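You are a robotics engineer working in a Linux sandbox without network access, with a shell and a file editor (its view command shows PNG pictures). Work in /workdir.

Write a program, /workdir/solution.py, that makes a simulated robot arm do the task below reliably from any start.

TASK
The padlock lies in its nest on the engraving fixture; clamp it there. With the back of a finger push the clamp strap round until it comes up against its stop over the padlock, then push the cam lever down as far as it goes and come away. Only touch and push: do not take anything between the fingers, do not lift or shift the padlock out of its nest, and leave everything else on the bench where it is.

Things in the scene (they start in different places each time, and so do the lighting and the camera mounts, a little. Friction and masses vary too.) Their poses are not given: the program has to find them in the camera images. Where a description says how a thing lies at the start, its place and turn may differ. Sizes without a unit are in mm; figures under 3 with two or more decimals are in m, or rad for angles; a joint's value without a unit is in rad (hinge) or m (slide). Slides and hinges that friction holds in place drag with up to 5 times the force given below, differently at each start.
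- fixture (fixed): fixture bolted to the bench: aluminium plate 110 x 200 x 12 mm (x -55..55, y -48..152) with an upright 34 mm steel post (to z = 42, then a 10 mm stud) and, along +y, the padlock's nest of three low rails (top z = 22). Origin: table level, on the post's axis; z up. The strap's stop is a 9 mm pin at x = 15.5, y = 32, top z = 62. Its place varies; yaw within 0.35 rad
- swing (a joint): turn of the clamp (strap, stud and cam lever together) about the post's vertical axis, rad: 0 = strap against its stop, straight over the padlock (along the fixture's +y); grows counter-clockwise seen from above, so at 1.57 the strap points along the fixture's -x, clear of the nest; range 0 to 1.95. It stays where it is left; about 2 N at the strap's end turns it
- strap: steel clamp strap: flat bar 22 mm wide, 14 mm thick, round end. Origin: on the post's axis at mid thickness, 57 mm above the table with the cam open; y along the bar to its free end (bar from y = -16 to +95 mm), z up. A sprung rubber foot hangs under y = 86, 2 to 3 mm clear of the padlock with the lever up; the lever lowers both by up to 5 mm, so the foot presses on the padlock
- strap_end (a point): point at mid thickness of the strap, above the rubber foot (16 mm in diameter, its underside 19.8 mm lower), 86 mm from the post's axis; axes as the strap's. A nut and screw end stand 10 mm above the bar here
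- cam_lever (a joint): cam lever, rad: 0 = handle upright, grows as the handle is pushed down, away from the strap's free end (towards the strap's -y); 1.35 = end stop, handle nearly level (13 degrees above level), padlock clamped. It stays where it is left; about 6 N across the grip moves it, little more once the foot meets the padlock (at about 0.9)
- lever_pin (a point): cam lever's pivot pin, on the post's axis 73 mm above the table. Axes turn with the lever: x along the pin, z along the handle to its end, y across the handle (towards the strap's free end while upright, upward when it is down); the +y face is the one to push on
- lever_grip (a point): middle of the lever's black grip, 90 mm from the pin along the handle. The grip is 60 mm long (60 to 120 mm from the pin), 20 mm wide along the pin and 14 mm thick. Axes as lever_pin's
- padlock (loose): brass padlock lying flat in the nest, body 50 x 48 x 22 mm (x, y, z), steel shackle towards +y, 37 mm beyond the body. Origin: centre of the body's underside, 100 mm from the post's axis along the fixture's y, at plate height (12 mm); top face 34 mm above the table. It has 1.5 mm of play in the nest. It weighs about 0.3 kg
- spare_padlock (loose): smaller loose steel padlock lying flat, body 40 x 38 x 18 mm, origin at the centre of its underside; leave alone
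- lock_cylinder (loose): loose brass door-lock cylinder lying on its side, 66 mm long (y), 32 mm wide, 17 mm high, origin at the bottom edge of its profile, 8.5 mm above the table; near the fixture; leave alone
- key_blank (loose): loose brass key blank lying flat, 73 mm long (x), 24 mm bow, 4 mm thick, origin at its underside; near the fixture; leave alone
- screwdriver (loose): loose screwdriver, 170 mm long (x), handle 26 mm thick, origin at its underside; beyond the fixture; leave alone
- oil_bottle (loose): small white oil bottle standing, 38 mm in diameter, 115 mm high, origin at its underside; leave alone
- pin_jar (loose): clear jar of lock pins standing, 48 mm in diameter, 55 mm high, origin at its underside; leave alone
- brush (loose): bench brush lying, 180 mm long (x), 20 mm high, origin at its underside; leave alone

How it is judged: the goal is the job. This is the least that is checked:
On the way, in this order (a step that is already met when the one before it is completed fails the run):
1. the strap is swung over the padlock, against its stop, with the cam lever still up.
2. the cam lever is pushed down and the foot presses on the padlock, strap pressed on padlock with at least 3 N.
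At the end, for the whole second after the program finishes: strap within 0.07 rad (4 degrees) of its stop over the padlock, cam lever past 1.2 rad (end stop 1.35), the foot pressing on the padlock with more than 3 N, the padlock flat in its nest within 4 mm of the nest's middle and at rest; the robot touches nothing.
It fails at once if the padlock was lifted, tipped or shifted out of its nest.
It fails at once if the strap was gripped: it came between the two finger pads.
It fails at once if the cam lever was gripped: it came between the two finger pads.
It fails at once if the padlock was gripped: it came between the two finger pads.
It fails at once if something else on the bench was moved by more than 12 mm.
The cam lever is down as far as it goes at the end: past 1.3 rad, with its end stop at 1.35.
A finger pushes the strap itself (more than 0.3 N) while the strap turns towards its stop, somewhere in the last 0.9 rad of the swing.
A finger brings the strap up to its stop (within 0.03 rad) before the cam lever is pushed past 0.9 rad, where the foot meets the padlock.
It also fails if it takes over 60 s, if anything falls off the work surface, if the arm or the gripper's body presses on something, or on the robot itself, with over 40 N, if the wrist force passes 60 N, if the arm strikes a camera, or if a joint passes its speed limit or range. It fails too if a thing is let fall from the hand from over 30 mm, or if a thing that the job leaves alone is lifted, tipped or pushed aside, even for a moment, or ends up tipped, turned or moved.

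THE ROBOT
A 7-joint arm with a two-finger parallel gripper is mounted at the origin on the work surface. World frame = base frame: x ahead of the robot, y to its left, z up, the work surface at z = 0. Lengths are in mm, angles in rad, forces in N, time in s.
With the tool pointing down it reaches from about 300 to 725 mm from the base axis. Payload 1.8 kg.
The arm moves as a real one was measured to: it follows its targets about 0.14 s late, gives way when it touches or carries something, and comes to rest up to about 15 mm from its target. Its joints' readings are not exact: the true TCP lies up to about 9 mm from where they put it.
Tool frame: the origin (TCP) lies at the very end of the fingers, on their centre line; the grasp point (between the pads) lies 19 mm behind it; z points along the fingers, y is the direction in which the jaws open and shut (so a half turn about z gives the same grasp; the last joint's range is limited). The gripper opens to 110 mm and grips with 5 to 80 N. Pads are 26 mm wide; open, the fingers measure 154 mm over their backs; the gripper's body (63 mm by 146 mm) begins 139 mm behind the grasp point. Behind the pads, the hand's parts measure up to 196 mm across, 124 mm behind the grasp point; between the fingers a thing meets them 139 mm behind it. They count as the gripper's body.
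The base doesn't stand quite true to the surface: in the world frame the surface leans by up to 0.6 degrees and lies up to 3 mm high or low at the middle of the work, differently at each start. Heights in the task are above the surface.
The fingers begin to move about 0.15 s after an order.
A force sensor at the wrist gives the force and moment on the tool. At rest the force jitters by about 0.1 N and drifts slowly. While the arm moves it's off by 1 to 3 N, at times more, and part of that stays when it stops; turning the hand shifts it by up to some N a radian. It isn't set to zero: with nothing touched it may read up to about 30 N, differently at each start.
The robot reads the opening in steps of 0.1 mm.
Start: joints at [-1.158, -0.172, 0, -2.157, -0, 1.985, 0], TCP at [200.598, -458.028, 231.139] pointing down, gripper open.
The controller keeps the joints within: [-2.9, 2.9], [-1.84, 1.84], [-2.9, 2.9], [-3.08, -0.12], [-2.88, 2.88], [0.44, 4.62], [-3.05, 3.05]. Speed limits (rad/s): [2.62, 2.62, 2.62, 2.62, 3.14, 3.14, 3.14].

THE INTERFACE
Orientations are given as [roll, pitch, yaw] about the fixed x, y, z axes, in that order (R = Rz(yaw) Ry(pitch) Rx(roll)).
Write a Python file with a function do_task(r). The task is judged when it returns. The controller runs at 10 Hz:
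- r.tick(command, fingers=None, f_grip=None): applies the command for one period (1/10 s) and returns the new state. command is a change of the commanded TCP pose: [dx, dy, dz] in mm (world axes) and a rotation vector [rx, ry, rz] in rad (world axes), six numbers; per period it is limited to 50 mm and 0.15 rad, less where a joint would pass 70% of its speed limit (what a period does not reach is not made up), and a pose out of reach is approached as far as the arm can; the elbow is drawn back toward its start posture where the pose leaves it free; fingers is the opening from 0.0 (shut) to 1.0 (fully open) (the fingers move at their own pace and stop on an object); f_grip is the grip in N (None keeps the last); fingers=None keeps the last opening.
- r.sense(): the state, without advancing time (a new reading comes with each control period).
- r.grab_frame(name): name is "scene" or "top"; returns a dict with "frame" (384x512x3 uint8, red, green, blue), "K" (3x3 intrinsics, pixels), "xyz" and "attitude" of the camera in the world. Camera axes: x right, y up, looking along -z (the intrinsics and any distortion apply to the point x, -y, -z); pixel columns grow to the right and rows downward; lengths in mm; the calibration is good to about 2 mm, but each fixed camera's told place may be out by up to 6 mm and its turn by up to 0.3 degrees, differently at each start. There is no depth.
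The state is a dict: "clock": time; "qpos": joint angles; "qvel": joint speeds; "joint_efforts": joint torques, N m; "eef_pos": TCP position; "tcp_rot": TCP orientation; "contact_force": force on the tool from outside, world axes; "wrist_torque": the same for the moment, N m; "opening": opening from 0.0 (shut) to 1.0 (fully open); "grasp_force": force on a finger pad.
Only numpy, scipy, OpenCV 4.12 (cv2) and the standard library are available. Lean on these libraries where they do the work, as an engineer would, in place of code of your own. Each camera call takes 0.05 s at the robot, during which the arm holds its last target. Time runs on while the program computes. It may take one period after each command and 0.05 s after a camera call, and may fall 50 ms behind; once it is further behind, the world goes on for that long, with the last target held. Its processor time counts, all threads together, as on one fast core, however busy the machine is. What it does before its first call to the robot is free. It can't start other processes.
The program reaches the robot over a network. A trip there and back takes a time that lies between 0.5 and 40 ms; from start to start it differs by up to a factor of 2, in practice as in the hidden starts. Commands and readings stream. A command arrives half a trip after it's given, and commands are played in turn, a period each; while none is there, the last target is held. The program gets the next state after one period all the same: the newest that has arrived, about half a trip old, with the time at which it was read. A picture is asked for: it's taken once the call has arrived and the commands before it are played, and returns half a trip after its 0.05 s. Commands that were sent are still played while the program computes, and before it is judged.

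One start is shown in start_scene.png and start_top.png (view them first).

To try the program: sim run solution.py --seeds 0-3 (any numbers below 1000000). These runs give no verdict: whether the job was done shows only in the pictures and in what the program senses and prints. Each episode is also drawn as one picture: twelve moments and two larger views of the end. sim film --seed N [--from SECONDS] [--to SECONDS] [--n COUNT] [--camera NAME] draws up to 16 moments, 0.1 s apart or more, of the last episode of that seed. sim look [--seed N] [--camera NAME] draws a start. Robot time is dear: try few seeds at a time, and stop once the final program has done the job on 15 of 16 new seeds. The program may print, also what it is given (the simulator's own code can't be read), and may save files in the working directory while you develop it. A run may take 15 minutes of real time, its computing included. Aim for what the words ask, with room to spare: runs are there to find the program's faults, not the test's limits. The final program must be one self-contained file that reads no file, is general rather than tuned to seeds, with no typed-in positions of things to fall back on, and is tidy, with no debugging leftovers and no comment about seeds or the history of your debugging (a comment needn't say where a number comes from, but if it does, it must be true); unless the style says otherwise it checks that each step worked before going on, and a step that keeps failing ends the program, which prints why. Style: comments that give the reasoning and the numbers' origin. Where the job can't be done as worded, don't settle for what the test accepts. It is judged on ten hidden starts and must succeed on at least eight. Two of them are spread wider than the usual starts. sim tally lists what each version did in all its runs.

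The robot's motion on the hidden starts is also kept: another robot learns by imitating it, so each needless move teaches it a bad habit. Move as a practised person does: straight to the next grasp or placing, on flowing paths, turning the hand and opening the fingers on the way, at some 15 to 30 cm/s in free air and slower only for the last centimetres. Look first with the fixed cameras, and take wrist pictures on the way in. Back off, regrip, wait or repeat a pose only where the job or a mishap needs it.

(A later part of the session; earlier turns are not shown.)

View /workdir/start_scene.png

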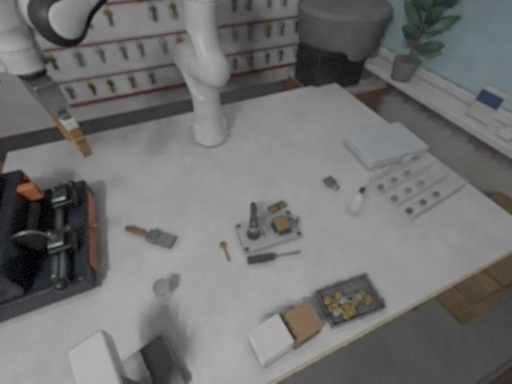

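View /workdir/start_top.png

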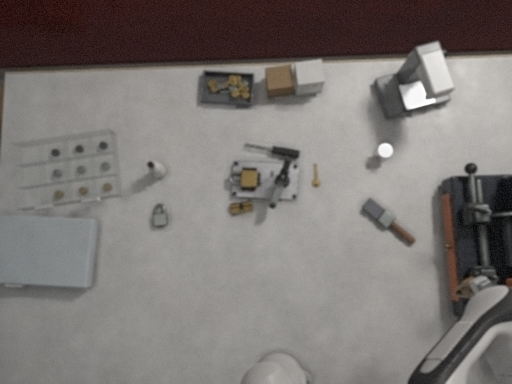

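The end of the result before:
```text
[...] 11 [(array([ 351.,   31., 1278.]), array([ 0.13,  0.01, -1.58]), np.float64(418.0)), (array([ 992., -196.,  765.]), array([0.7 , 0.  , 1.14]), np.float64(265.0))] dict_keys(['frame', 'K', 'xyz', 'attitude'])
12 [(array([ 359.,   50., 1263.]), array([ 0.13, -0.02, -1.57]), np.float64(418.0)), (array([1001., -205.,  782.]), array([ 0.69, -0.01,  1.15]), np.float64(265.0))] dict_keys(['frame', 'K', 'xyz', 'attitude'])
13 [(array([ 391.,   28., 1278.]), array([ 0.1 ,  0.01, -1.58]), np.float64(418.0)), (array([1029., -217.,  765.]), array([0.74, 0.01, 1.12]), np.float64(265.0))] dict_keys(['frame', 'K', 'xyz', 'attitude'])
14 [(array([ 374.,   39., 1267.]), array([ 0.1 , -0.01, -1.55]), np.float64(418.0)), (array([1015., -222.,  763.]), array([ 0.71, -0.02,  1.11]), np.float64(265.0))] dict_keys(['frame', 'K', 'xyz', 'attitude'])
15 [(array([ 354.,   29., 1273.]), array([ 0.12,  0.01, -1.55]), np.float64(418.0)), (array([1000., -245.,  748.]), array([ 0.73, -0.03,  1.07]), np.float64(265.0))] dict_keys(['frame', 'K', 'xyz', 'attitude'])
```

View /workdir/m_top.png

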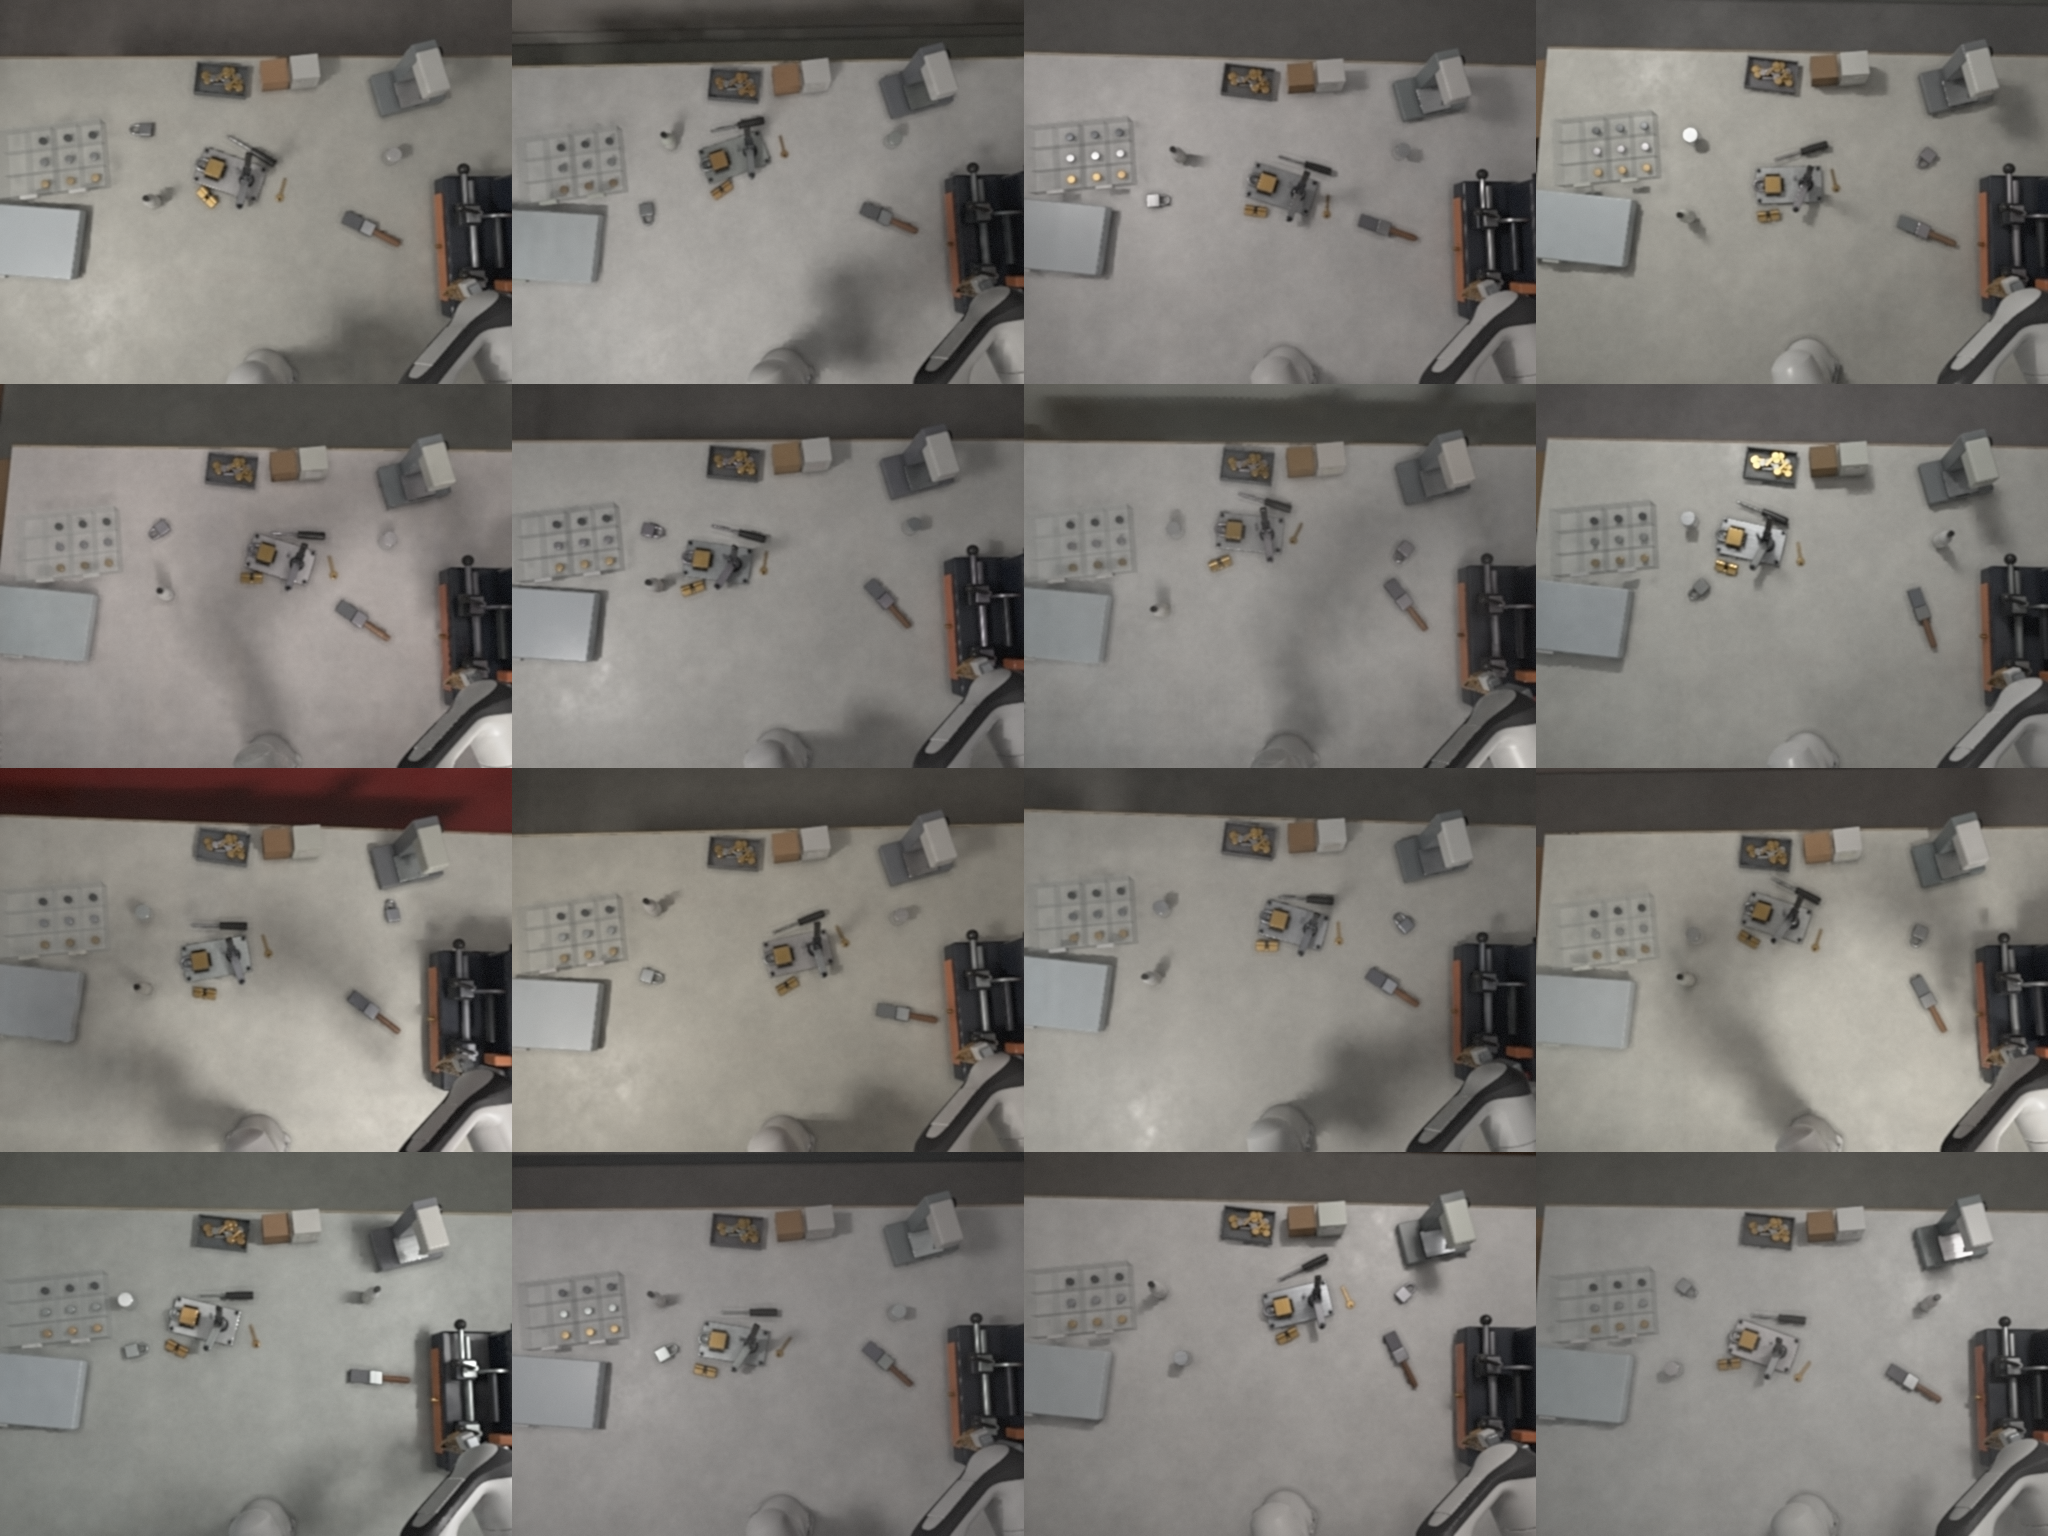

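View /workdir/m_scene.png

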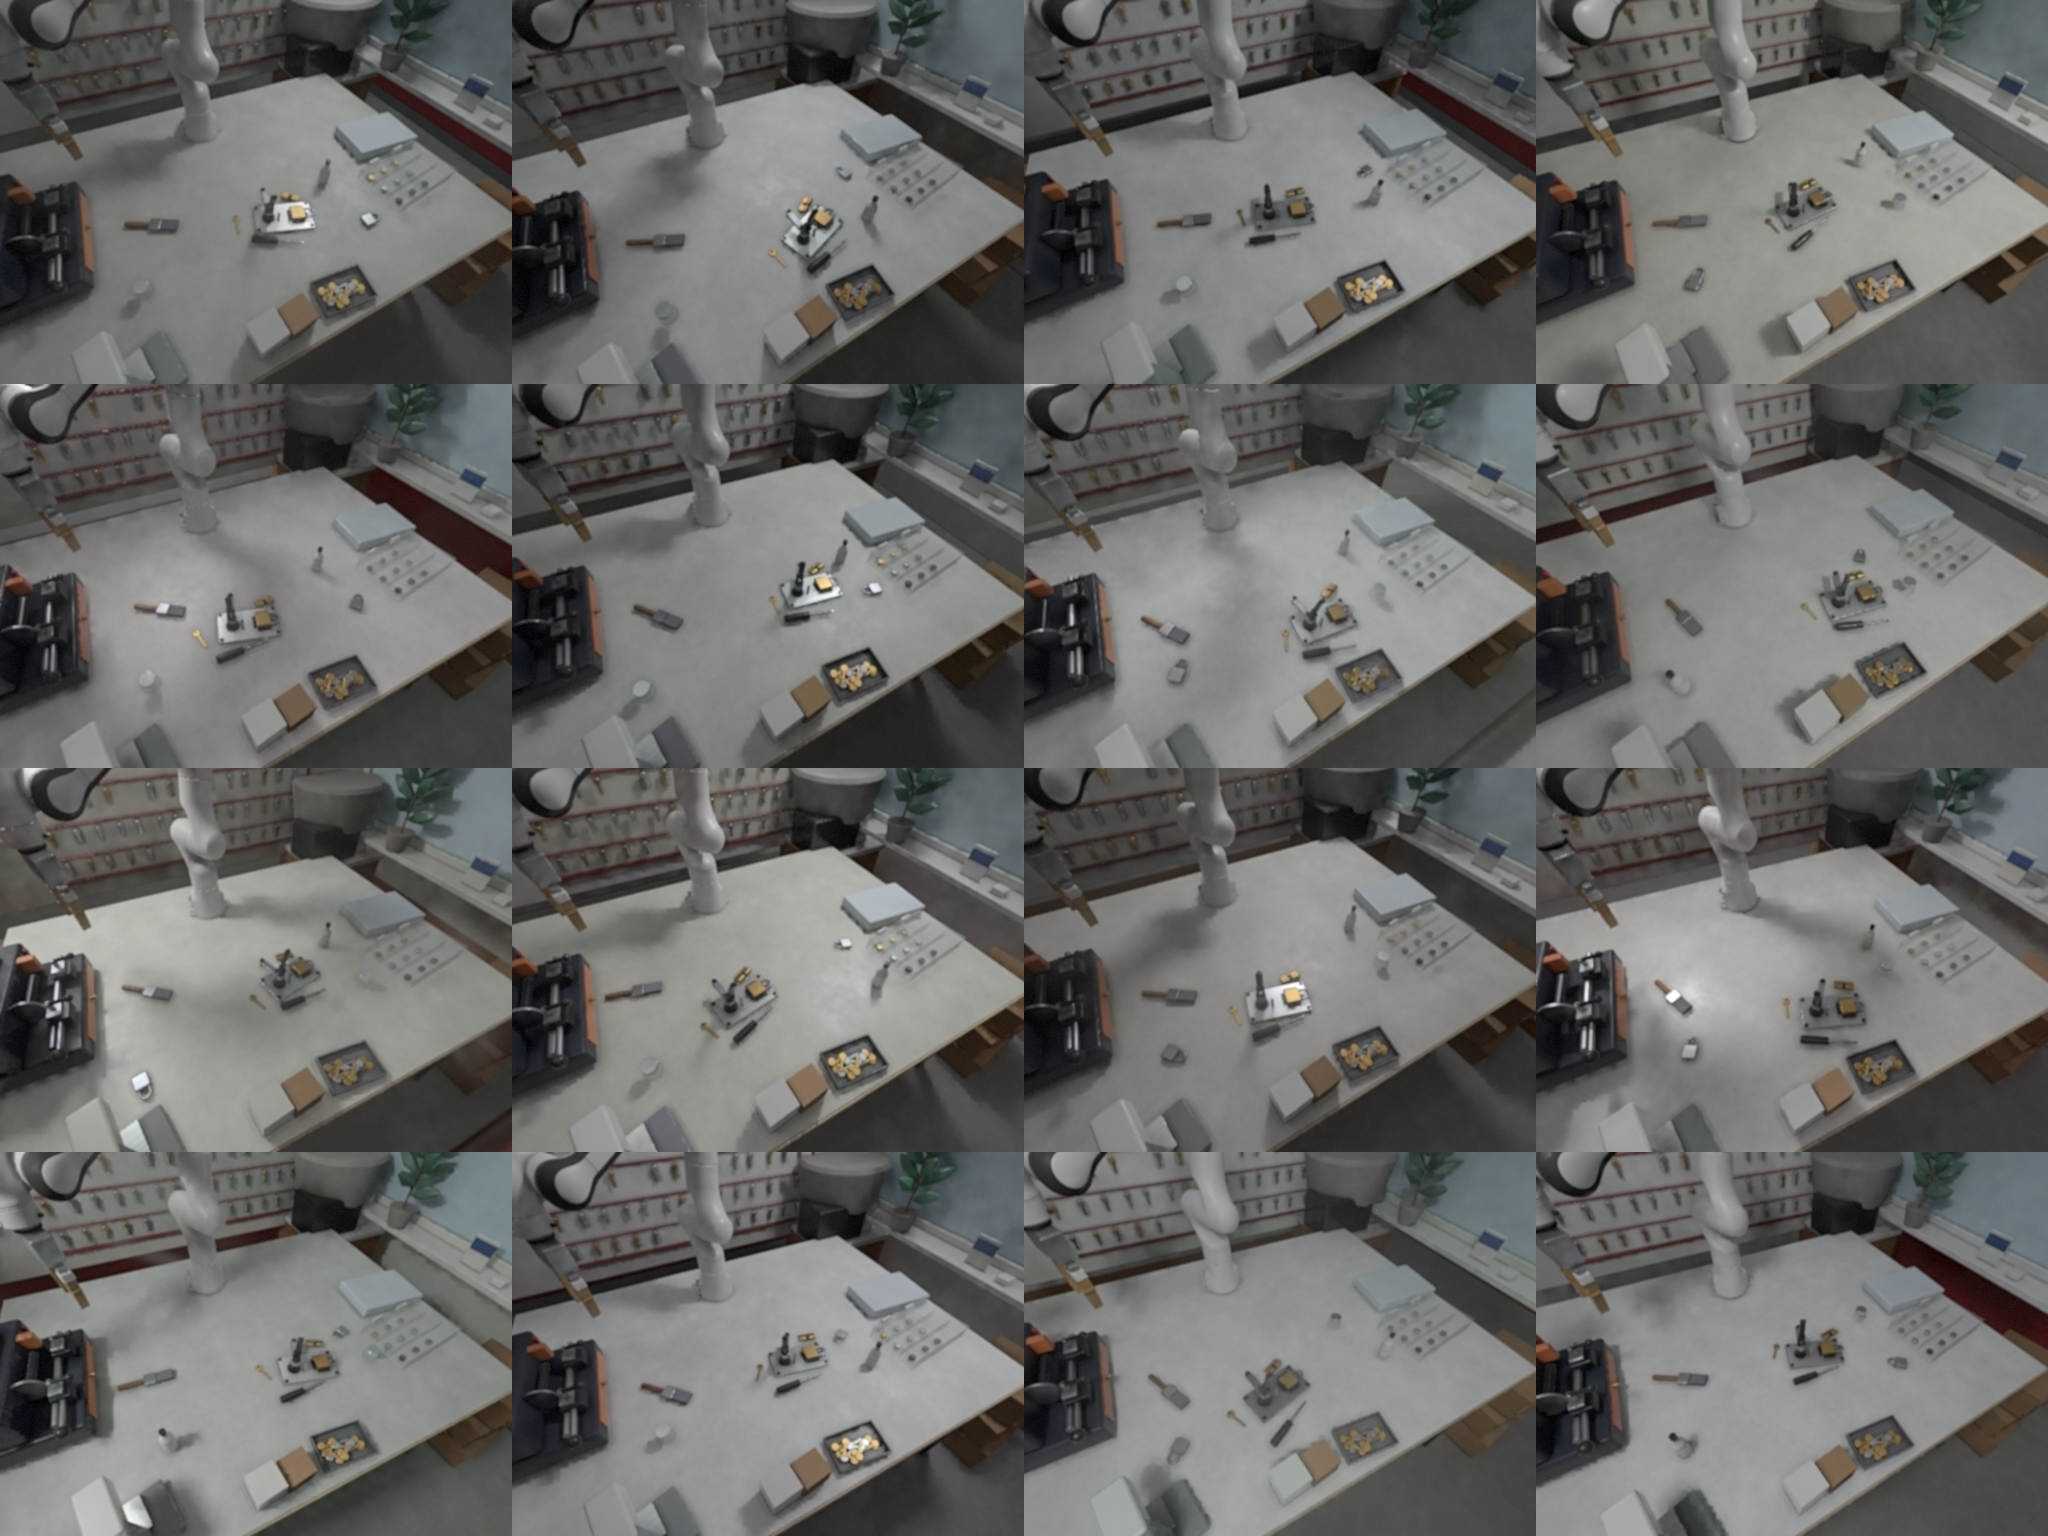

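```bash
cd /workdir; cat > rect.py <<'E'
import cv2,numpy as np,pickle
from scipy.spatial.transform import Rotation as Rot
def load(s,n):
    d=pickle.load(open(f'data/s{s}.pkl','rb'))[n]
    return d[0],np.mean([f['frame'] for f in d],0).astype('float32')
def proj(c,P):
    R=Rot.from_euler('xyz',c['attitude']).as_matrix()
    q=(P-c['xyz'])@R*[1,-1,-1]
    return (q[...,:2]/q[...,2:])*c['K'][0,0]+c['K'][:2,2]
def back(c,uv,z):
    R=Rot.from_euler('xyz',c['attitude']).as_matrix()
    d=R@(np.r_[(np.array(uv)-c['K'][:2,2])/c['K'][0,0],1]*[1,-1,-1])
    return c['xyz']+d*(z-c['xyz'][2])/d[2]
if __name__=='__main__':
  T=[];S=[]
  for s in range(16):
    c,im=load(s,'top')
    y=(im[...,0]-im[...,2])/(im.sum(2)+30); y=cv2.blur(y,(13,13)); y[:115]=0;y[:,400:]=0;y[:,:150]=0
    v,u=np.unravel_index(y.argmax(),y.shape); p=back(c,(u,v),34); print(s,p.round())
    T.append(cv2.resize(im[v-45:v+45,u-30:u+70],None,fx=5,fy=5,interpolation=cv2.INTER_CUBIC))
    c,im=load(s,'scene');u,v=proj(c,p).astype(int)
    S.append(cv2.resize(im[v-50:v+40,u-65:u+35],None,fx=5,fy=5,interpolation=cv2.INTER_CUBIC))
  for n,ims in(('t',T),('s',S)):
    cv2.imwrite(f'm_{n}.png',np.vstack([np.hstack(ims[i*4:i*4+4]) for i in range(4)])[...,::-1]*1.3)
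E
python3 rect.py
```

View /workdir/m_t.png

View /workdir/m_s.png

```text
0 [596. 148.  34.]
1 [619. 186.  34.]
2 [551.  62.  34.]
3 [523. 108.  34.]
4 [598.  19.  34.]
5 [568. 223.  34.]
6 [662. 166.  34.]
7 [635. 227.  34.]
8 [513. 179.  34.]
9 [545. -11.  34.]
10 [621.  29.  34.]
11 [669. 141.  34.]
12 [604. 231.  34.]
13 [535. 193.  34.]
14 [611.  25.  34.]
15 [521. 183.  34.]
[ WARN:0@0.637] global loadsave.cpp:1063 imwrite_ Unsupported depth image for selected encoder is fallbacked to CV_8U.
```

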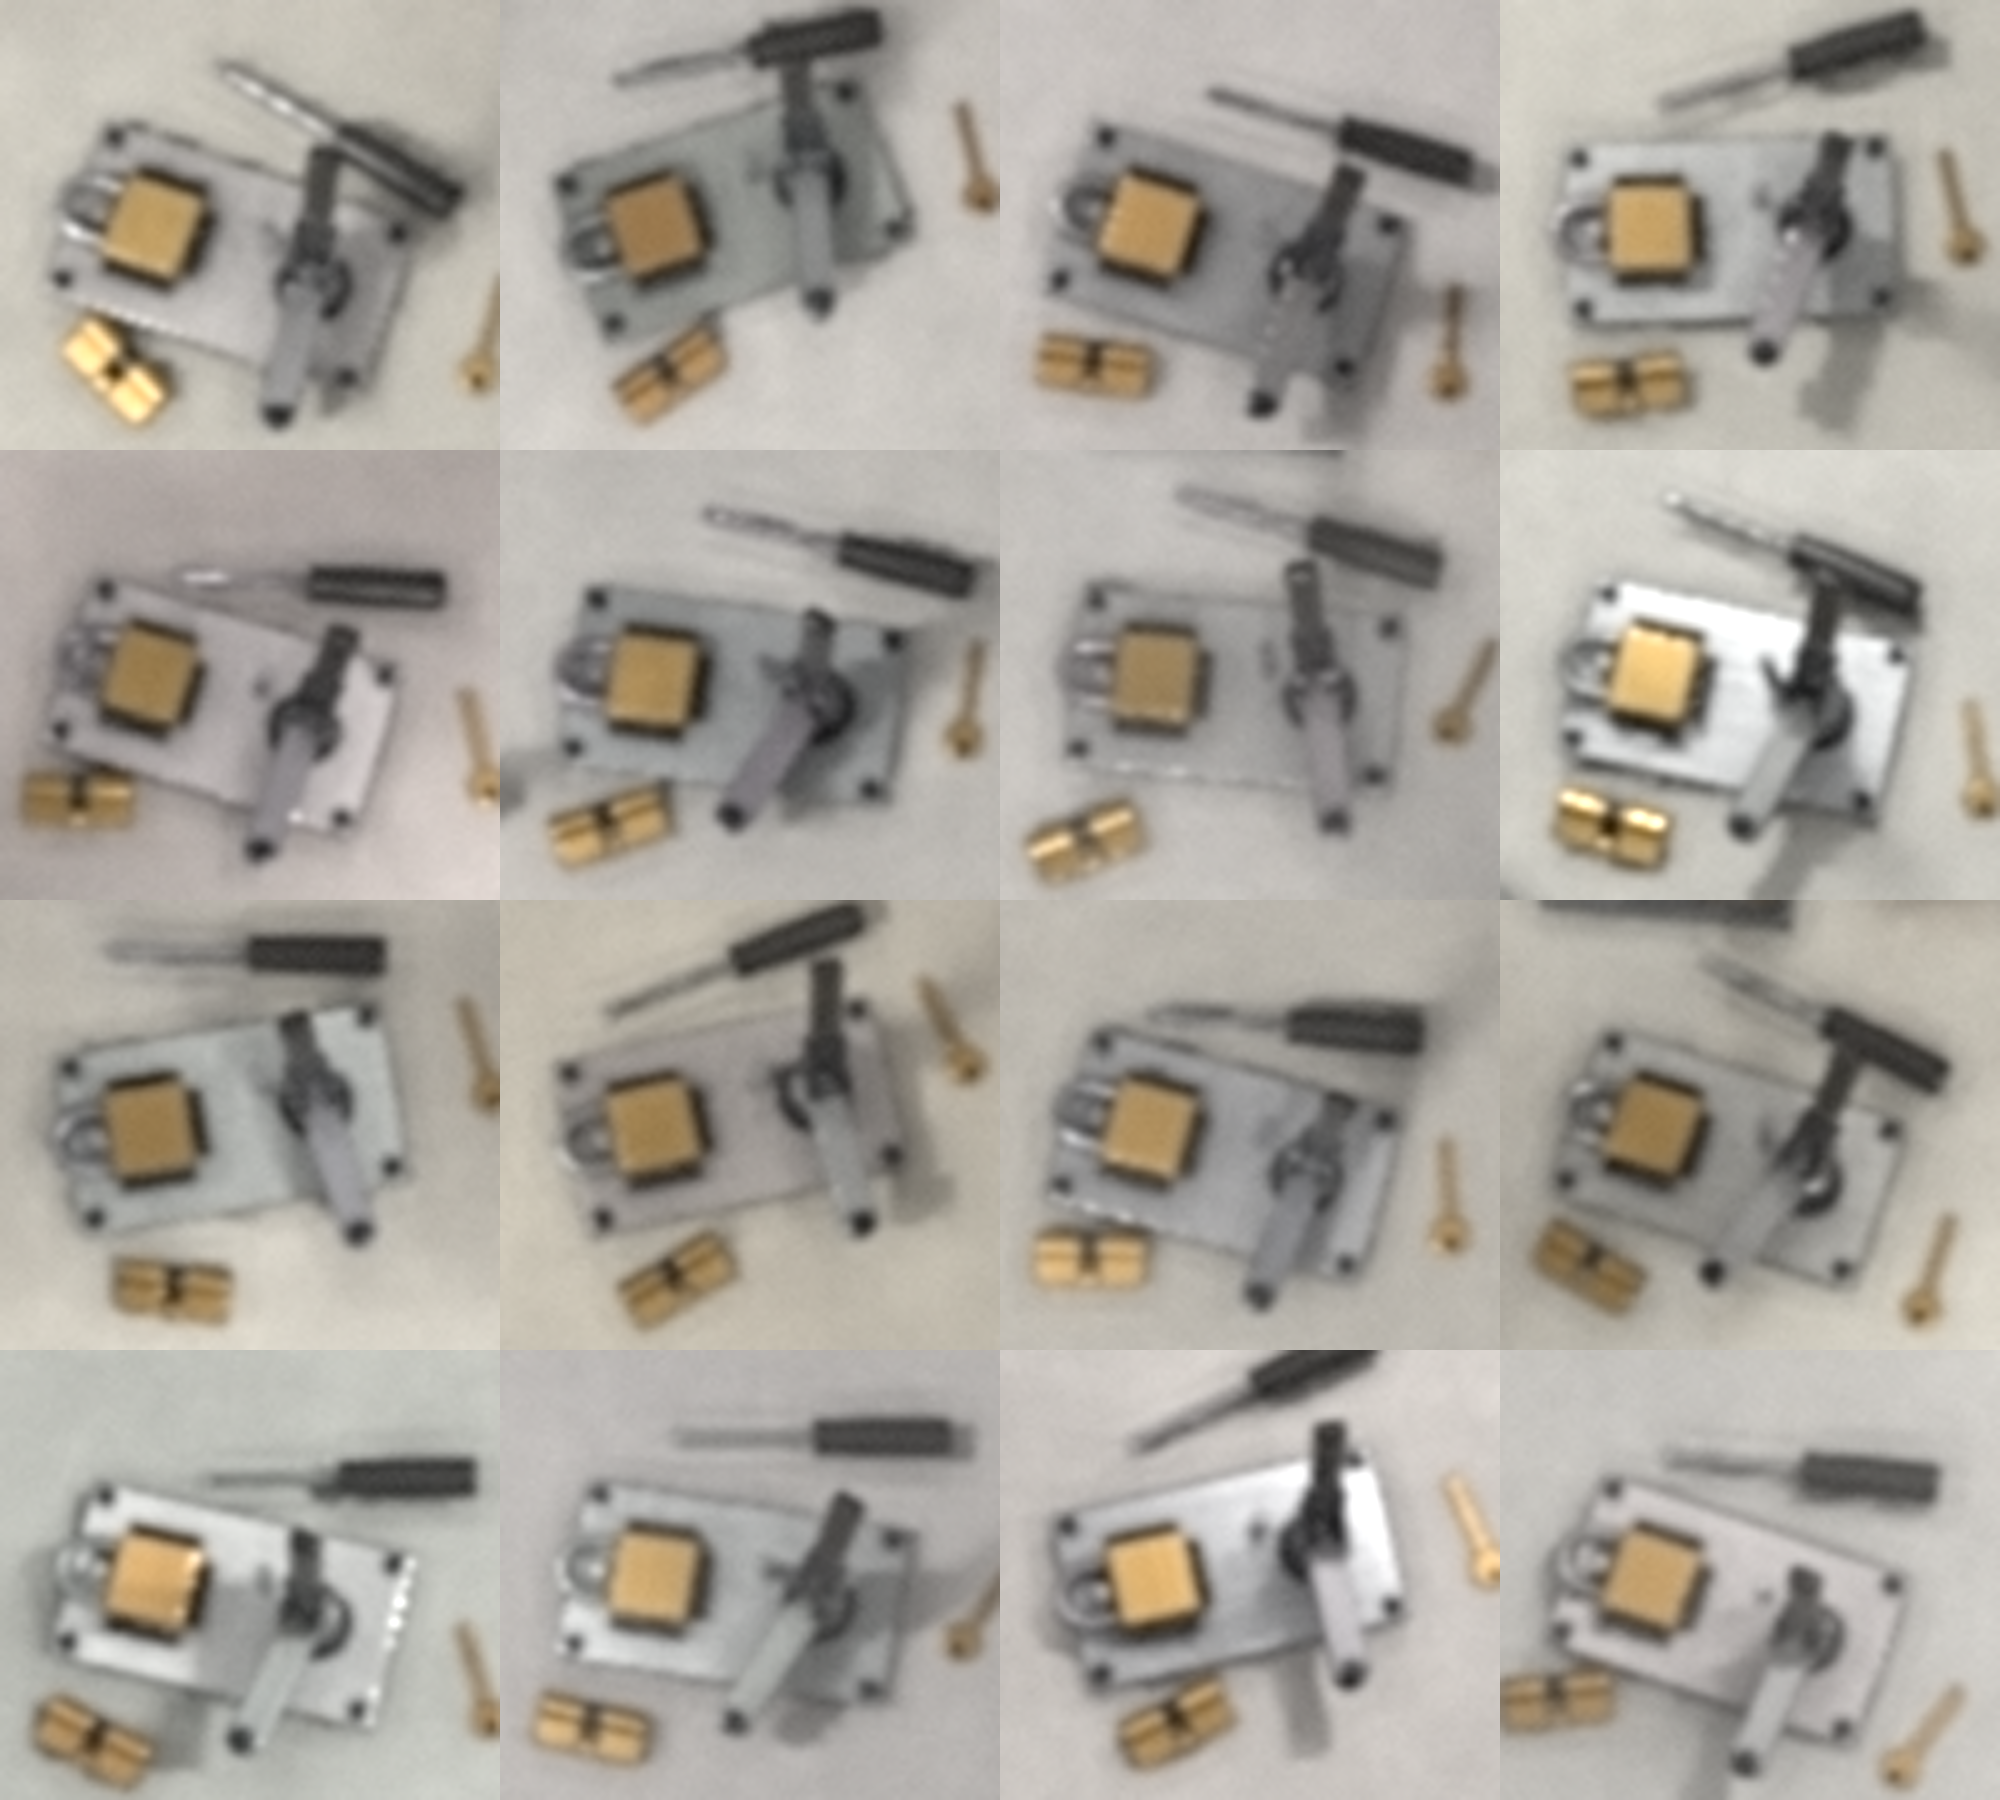

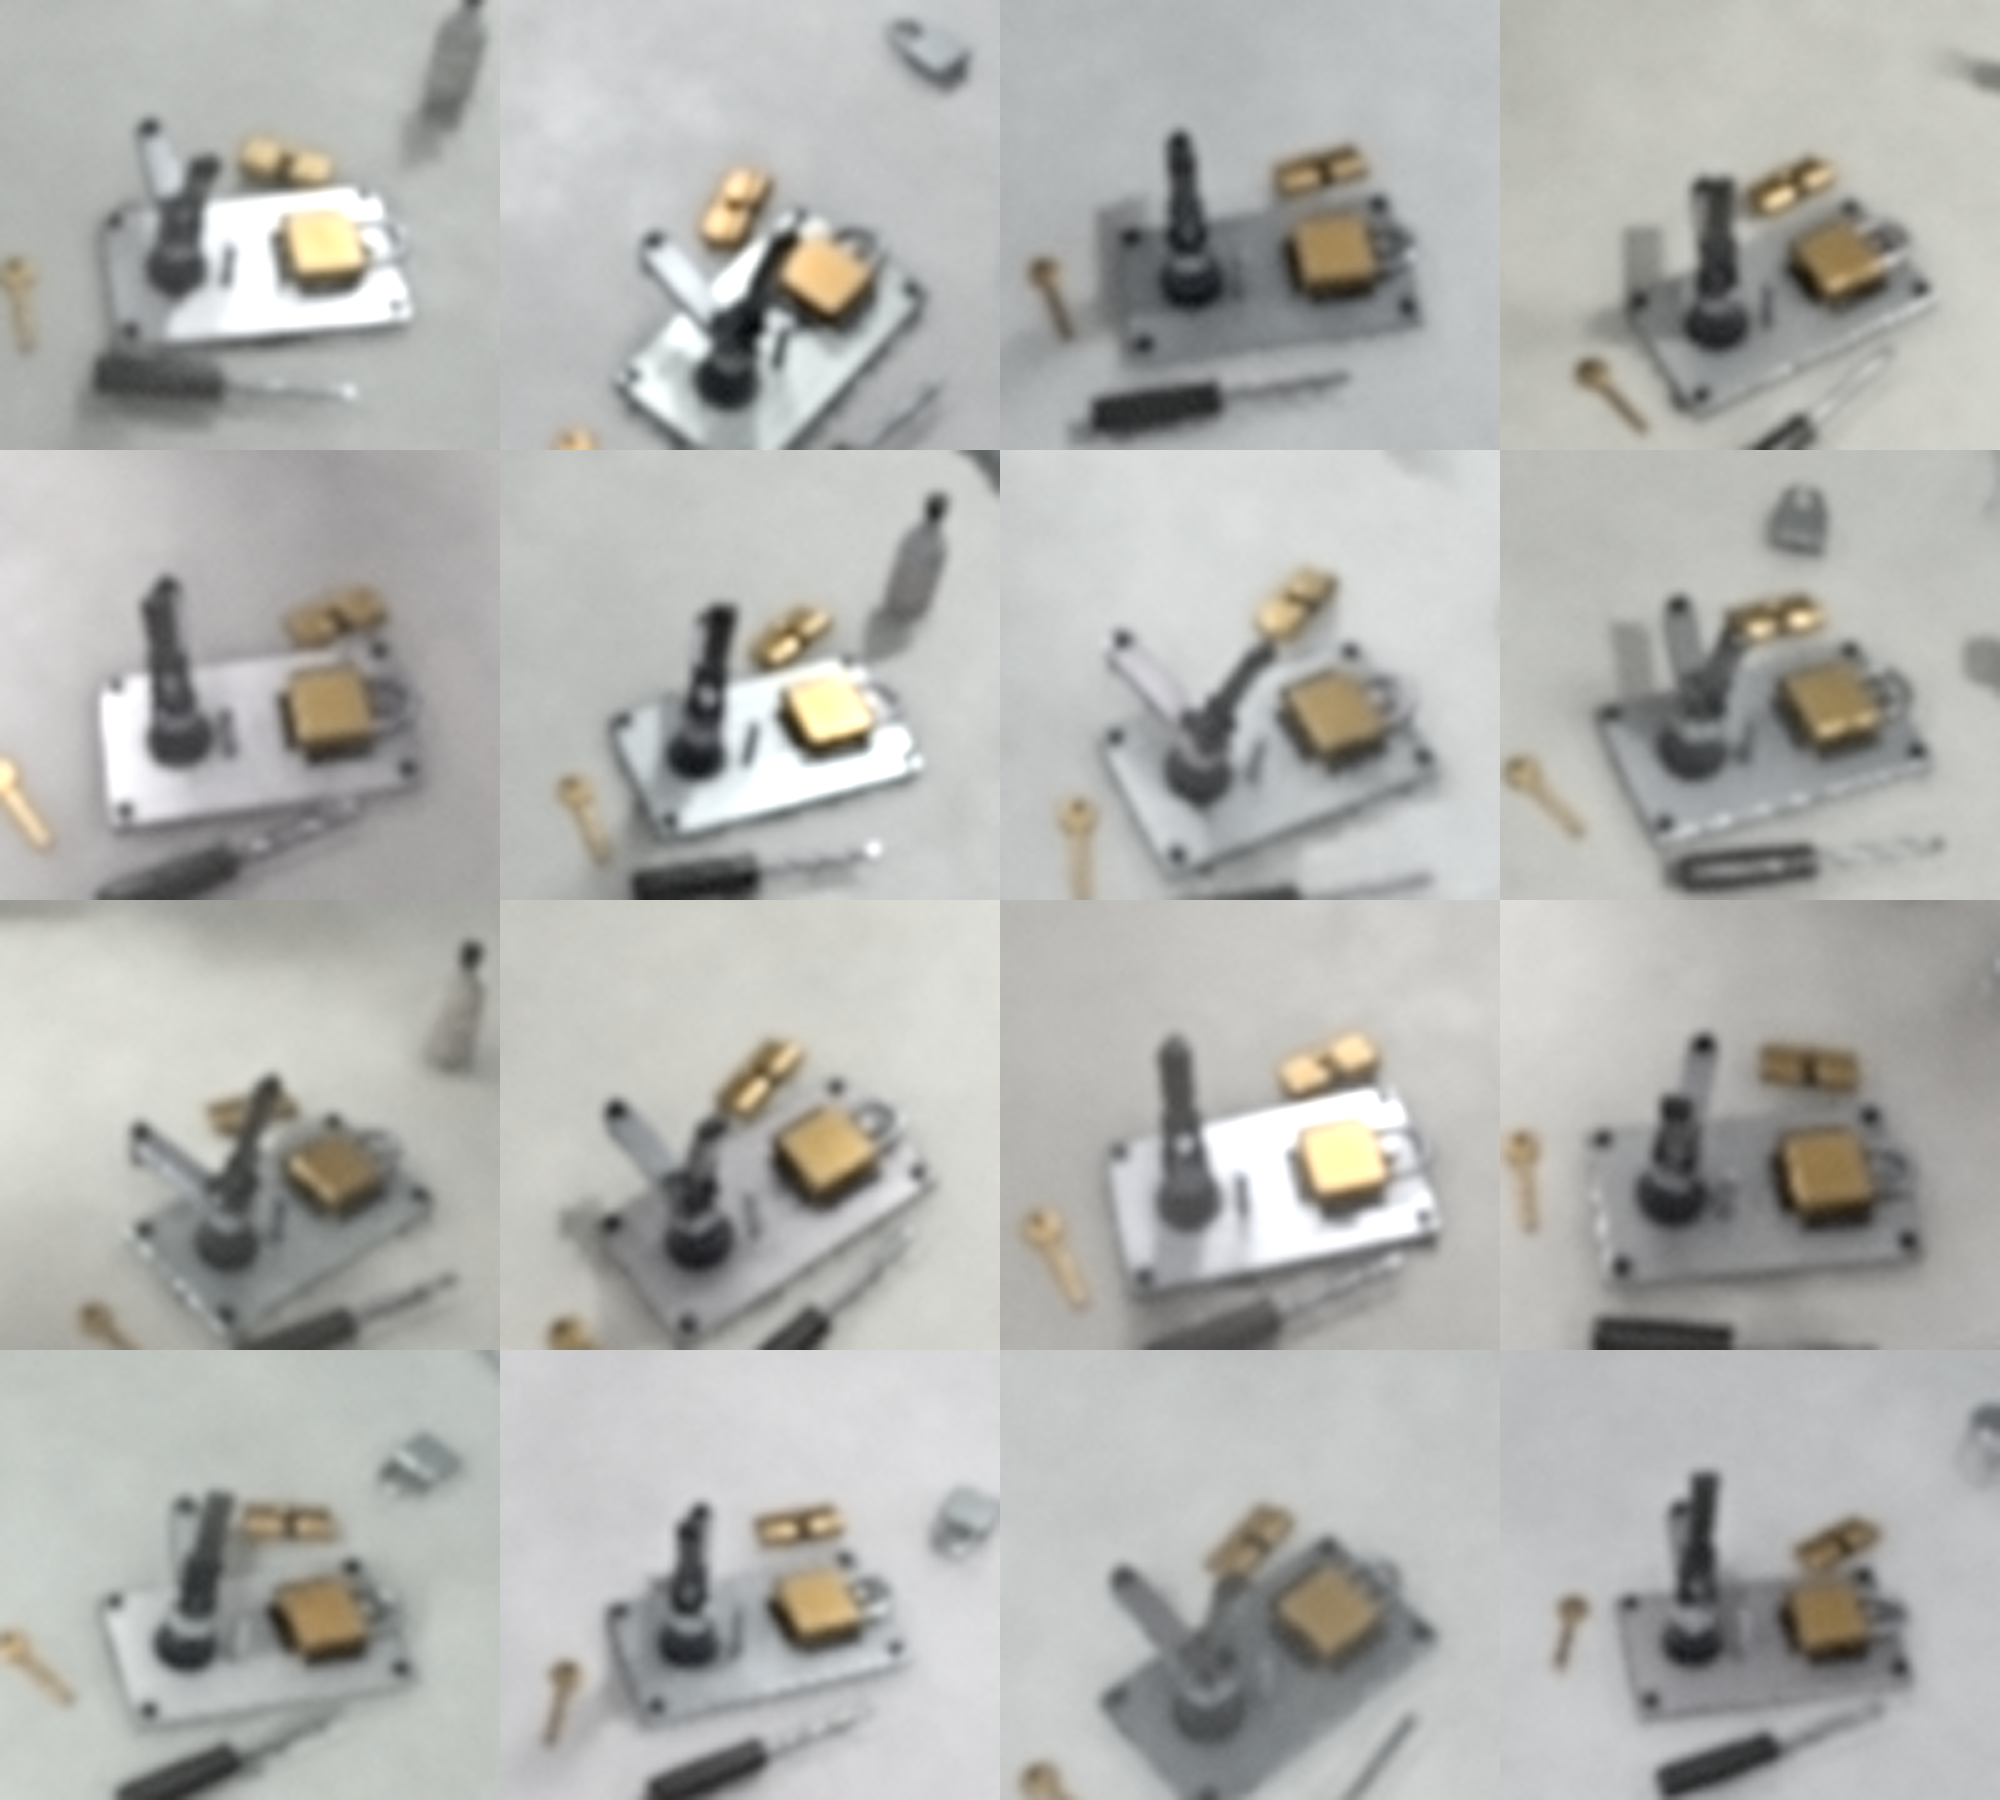

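```bash
cd /workdir; cat > vis.py <<'E'
import cv2,numpy as np,time
from scipy import ndimage, optimize
from scipy.spatial.transform import Rotation as Rot
from rect import load
BOLTS=np.array([[x,y,12+3.] for x in(-44,44) for y in(-37,141)],float)
class View:
    def __init__(s,shot,rgb):
        s.K,s.xyz=shot['K'],shot['xyz']
        s.R=Rot.from_euler('xyz',shot['attitude']).as_matrix()*[1,-1,-1]
        s.rgb=rgb
        g=np.log(cv2.GaussianBlur(rgb.mean(2),(0,0),0.6)+10)
        s.grey=g
        s.spots=cv2.morphologyEx(g,cv2.MORPH_BLACKHAT,cv2.getStructuringElement(cv2.MORPH_ELLIPSE,(7,7)))
        s.blob=cv2.GaussianBlur(g,(0,0),2.2)-cv2.GaussianBlur(g,(0,0),0.8)
        s.brass=(rgb[...,0]-rgb[...,2])/(rgb.sum(2)+30)
    def px(s,P):
        q=(P-s.xyz)@s.R@s.K.T
        return q[...,:2]/q[...,2:]
    def at(s,m,P,order=1):
        uv=s.px(P); return ndimage.map_coordinates(m,[uv[...,1],uv[...,0]],order=order,mode='nearest')
    def back(s,uv,z):
        d=s.R@np.linalg.solve(s.K,[*uv,1]); return s.xyz+d*(z-s.xyz[2])/d[2]
def place(pose,P):
    x,y,a=[np.asarray(v)[...,None] for v in pose]
    c,s=np.cos(a),np.sin(a)
    return np.stack(np.broadcast_arrays(x+c*P[:,0]-s*P[:,1],y+s*P[:,0]+c*P[:,1],P[:,2]),-1)
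if __name__=='__main__':
  acc={}
  for s in range(16):
    t=View(*load(s,'top'));sc=View(*load(s,'scene'))
    y=cv2.blur(t.brass,(13,13)); y[:115]=0;y[:,400:]=0;y[:,:150]=0
    v,u=np.unravel_index(y.argmax(),y.shape); p=t.back((u,v),34)
    o=[]
    for n,V in(('t',t),('s',sc)):
        X,Y,A=np.meshgrid(np.arange(-20,21,2.),np.arange(-20,21,2.),np.arange(-.6,.6,.02))
        X=X+p[0]+100*np.sin(A);Y=Y+p[1]-100*np.cos(A)
        S=np.sqrt(np.maximum(V.at(V.blob,place((X,Y,A),BOLTS)),0)).sum(-1);k=S.argmax()
        q=np.array([X.flat[k],Y.flat[k],A.flat[k]])
        r=optimize.minimize(lambda q:-V.at(V.blob,place(q,BOLTS),3).sum(),q,method='Nelder-Mead',options=dict(initial_simplex=q+np.vstack([np.zeros(3),np.diag([1,1,.01])]),xatol=.02))
        o.append(r.x); print(s,n,r.x.round(3),V.at(V.blob,place(r.x,BOLTS)).round(2))
        gx,gy=np.meshgrid(np.arange(-110,110,.5),np.arange(170,-70,-.5))
        P=place(r.x,np.c_[gx.ravel(),gy.ravel(),np.full(gx.size,15)])
        acc.setdefault(n,[]).append(np.stack([V.at(V.rgb[...,c],P,3).reshape(gx.shape) for c in(2,1,0)],-1))
    print('    diff',(o[0]-o[1]).round(3))
  M=[np.mean(acc[n],0) for n in 'ts']
  for m in M:
    g=cv2.GaussianBlur(m.mean(2),(0,0),3)
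    for b in BOLTS:
        u,v=int((b[0]+110)*2),int((170-b[1])*2);w=g[v-12:v+13,u-12:u+13];j,i=np.unravel_index(w.argmin(),w.shape);print(b[:2]+[(i-12)/2,-(j-12)/2])
    br=(m[...,2]-m[...,0]);br=br>br.max()/2;br[:,:150]=0;j,i=np.nonzero(br);print('pad',i.mean()/2-110,170-j.mean()/2)
  cv2.imwrite('z.png',cv2.resize(np.clip(np.hstack(M)*1.3,0,255).astype('uint8'),None,fx=2,fy=2))
E
python3 vis.py
```

View /workdir/z.png

```text
0 t [ 5.64059e+02  5.40090e+01 -3.42000e-01] [0.2  0.28 0.21 0.23]
0 s [ 5.51041e+02  4.58270e+01 -4.70000e-01] [0.17 0.04 0.02 0.16]
    diff [13.019  8.182  0.128]
1 t [6.50094e+02 9.07730e+01 3.10000e-01] [0.19 0.24 0.24 0.26]
1 s [6.60395e+02 7.85850e+01 3.13000e-01] [0.07 0.06 0.19 0.16]
    diff [-1.0301e+01  1.2188e+01 -3.0000e-03]
2 t [ 5.24879e+02 -3.13810e+01 -2.90000e-01] [0.23 0.26 0.26 0.28]
2 s [ 5.19842e+02 -2.78060e+01 -2.82000e-01] [0.29 0.24 0.24 0.25]
    diff [ 5.037 -3.575 -0.008]
3 t [5.29898e+02 1.05880e+01 6.10000e-02] [0.17 0.21 0.24 0.24]
3 s [5.3202e+02 1.2584e+01 6.3000e-02] [0.26 0.2  0.18 0.23]
    diff [-2.122e+00 -1.996e+00 -2.000e-03]
4 t [ 5.70385e+02 -7.39890e+01 -2.96000e-01] [0.22 0.25 0.22 0.24]
4 s [ 5.63942e+02 -7.56100e+01 -2.96000e-01] [0.06 0.13 0.1  0.14]
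    diff [ 6.444e+00  1.621e+00 -1.000e-03]
5 t [ 5.52436e+02  1.26052e+02 -1.56000e-01] [0.25 0.23 0.3  0.3 ]
5 s [6.00191e+02 1.18455e+02 3.89000e-01] [0.15 0.12 0.38 0.02]
    diff [-47.755   7.597  -0.545]
6 t [ 6.55604e+02  6.63350e+01 -8.60000e-02] [0.2  0.2  0.19 0.19]
6 s [ 6.57798e+02  6.89750e+01 -8.60000e-02] [0.17 0.17 0.17 0.17]
    diff [-2.194 -2.639  0.   ]
7 t [ 6.18220e+02  1.29039e+02 -1.92000e-01] [0.23 0.2  0.16 0.18]
7 s [ 6.11698e+02  1.35429e+02 -1.98000e-01] [0.18 0.21 0.17 0.22]
    diff [ 6.522e+00 -6.390e+00  5.000e-03]
8 t [5.31758e+02 8.31470e+01 1.99000e-01] [0.25 0.26 0.19 0.22]
8 s [5.4145e+02 8.3658e+01 2.0000e-01] [0.21 0.17 0.18 0.18]
    diff [-9.692e+00 -5.110e-01 -1.000e-03]
9 t [ 5.64898e+02 -1.10872e+02  1.93000e-01] [0.22 0.27 0.18 0.25]
9 s [ 5.56230e+02 -1.10083e+02  1.98000e-01] [0.28 0.17 0.21 0.16]
    diff [ 8.668e+00 -7.890e-01 -5.000e-03]
10 t [ 5.9707e+02 -6.5154e+01 -2.4700e-01] [0.17 0.22 0.23 0.2 ]
10 s [ 6.60818e+02 -5.76340e+01  4.21000e-01] [0.16 0.21 0.05 0.05]
    diff [-63.748  -7.52   -0.667]
11 t [ 6.39339e+02  4.67120e+01 -3.27000e-01] [0.23 0.22 0.23 0.23]
11 s [ 6.4486e+02  4.2499e+01 -3.2800e-01] [0.25 0.26 0.28 0.26]
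    diff [-5.521e+00  4.214e+00  2.000e-03]
12 t [ 5.81013e+02  1.35612e+02 -2.27000e-01] [0.24 0.21 0.28 0.21]
12 s [ 5.85201e+02  1.29341e+02 -2.30000e-01] [0.16 0.23 0.19 0.2 ]
    diff [-4.189e+00  6.271e+00  3.000e-03]
13 t [ 5.20037e+02  9.42810e+01 -1.66000e-01] [0.16 0.18 0.19 0.19]
13 s [ 5.11448e+02  8.87480e+01 -1.66000e-01] [0.21 0.17 0.17 0.14]
    diff [ 8.589e+00  5.533e+00 -1.000e-03]
14 t [ 6.35892e+02 -7.19250e+01  2.57000e-01] [0.2  0.18 0.08 0.21]
14 s [ 6.36496e+02 -7.40240e+01  2.51000e-01] [0.17 0.2  0.17 0.19]
    diff [-0.604  2.099  0.006]
15 t [ 4.89074e+02  8.97440e+01 -3.17000e-01] [0.17 0.16 0.2  0.19]
15 s [ 4.93318e+02  8.44330e+01 -3.17000e-01] [0.22 0.24 0.21 0.25]
    diff [-4.245  5.312 -0.   ]
[-46. -38.]
[-46. 142.]
[ 46.5 -38. ]
[ 46.  142.5]
pad 2.614475079533406 101.27629904559915
[-45.5 -38. ]
[-45. 141.]
[ 45.5 -38. ]
[ 45. 142.]
pad -7.506598552575568 107.39474244359302
```

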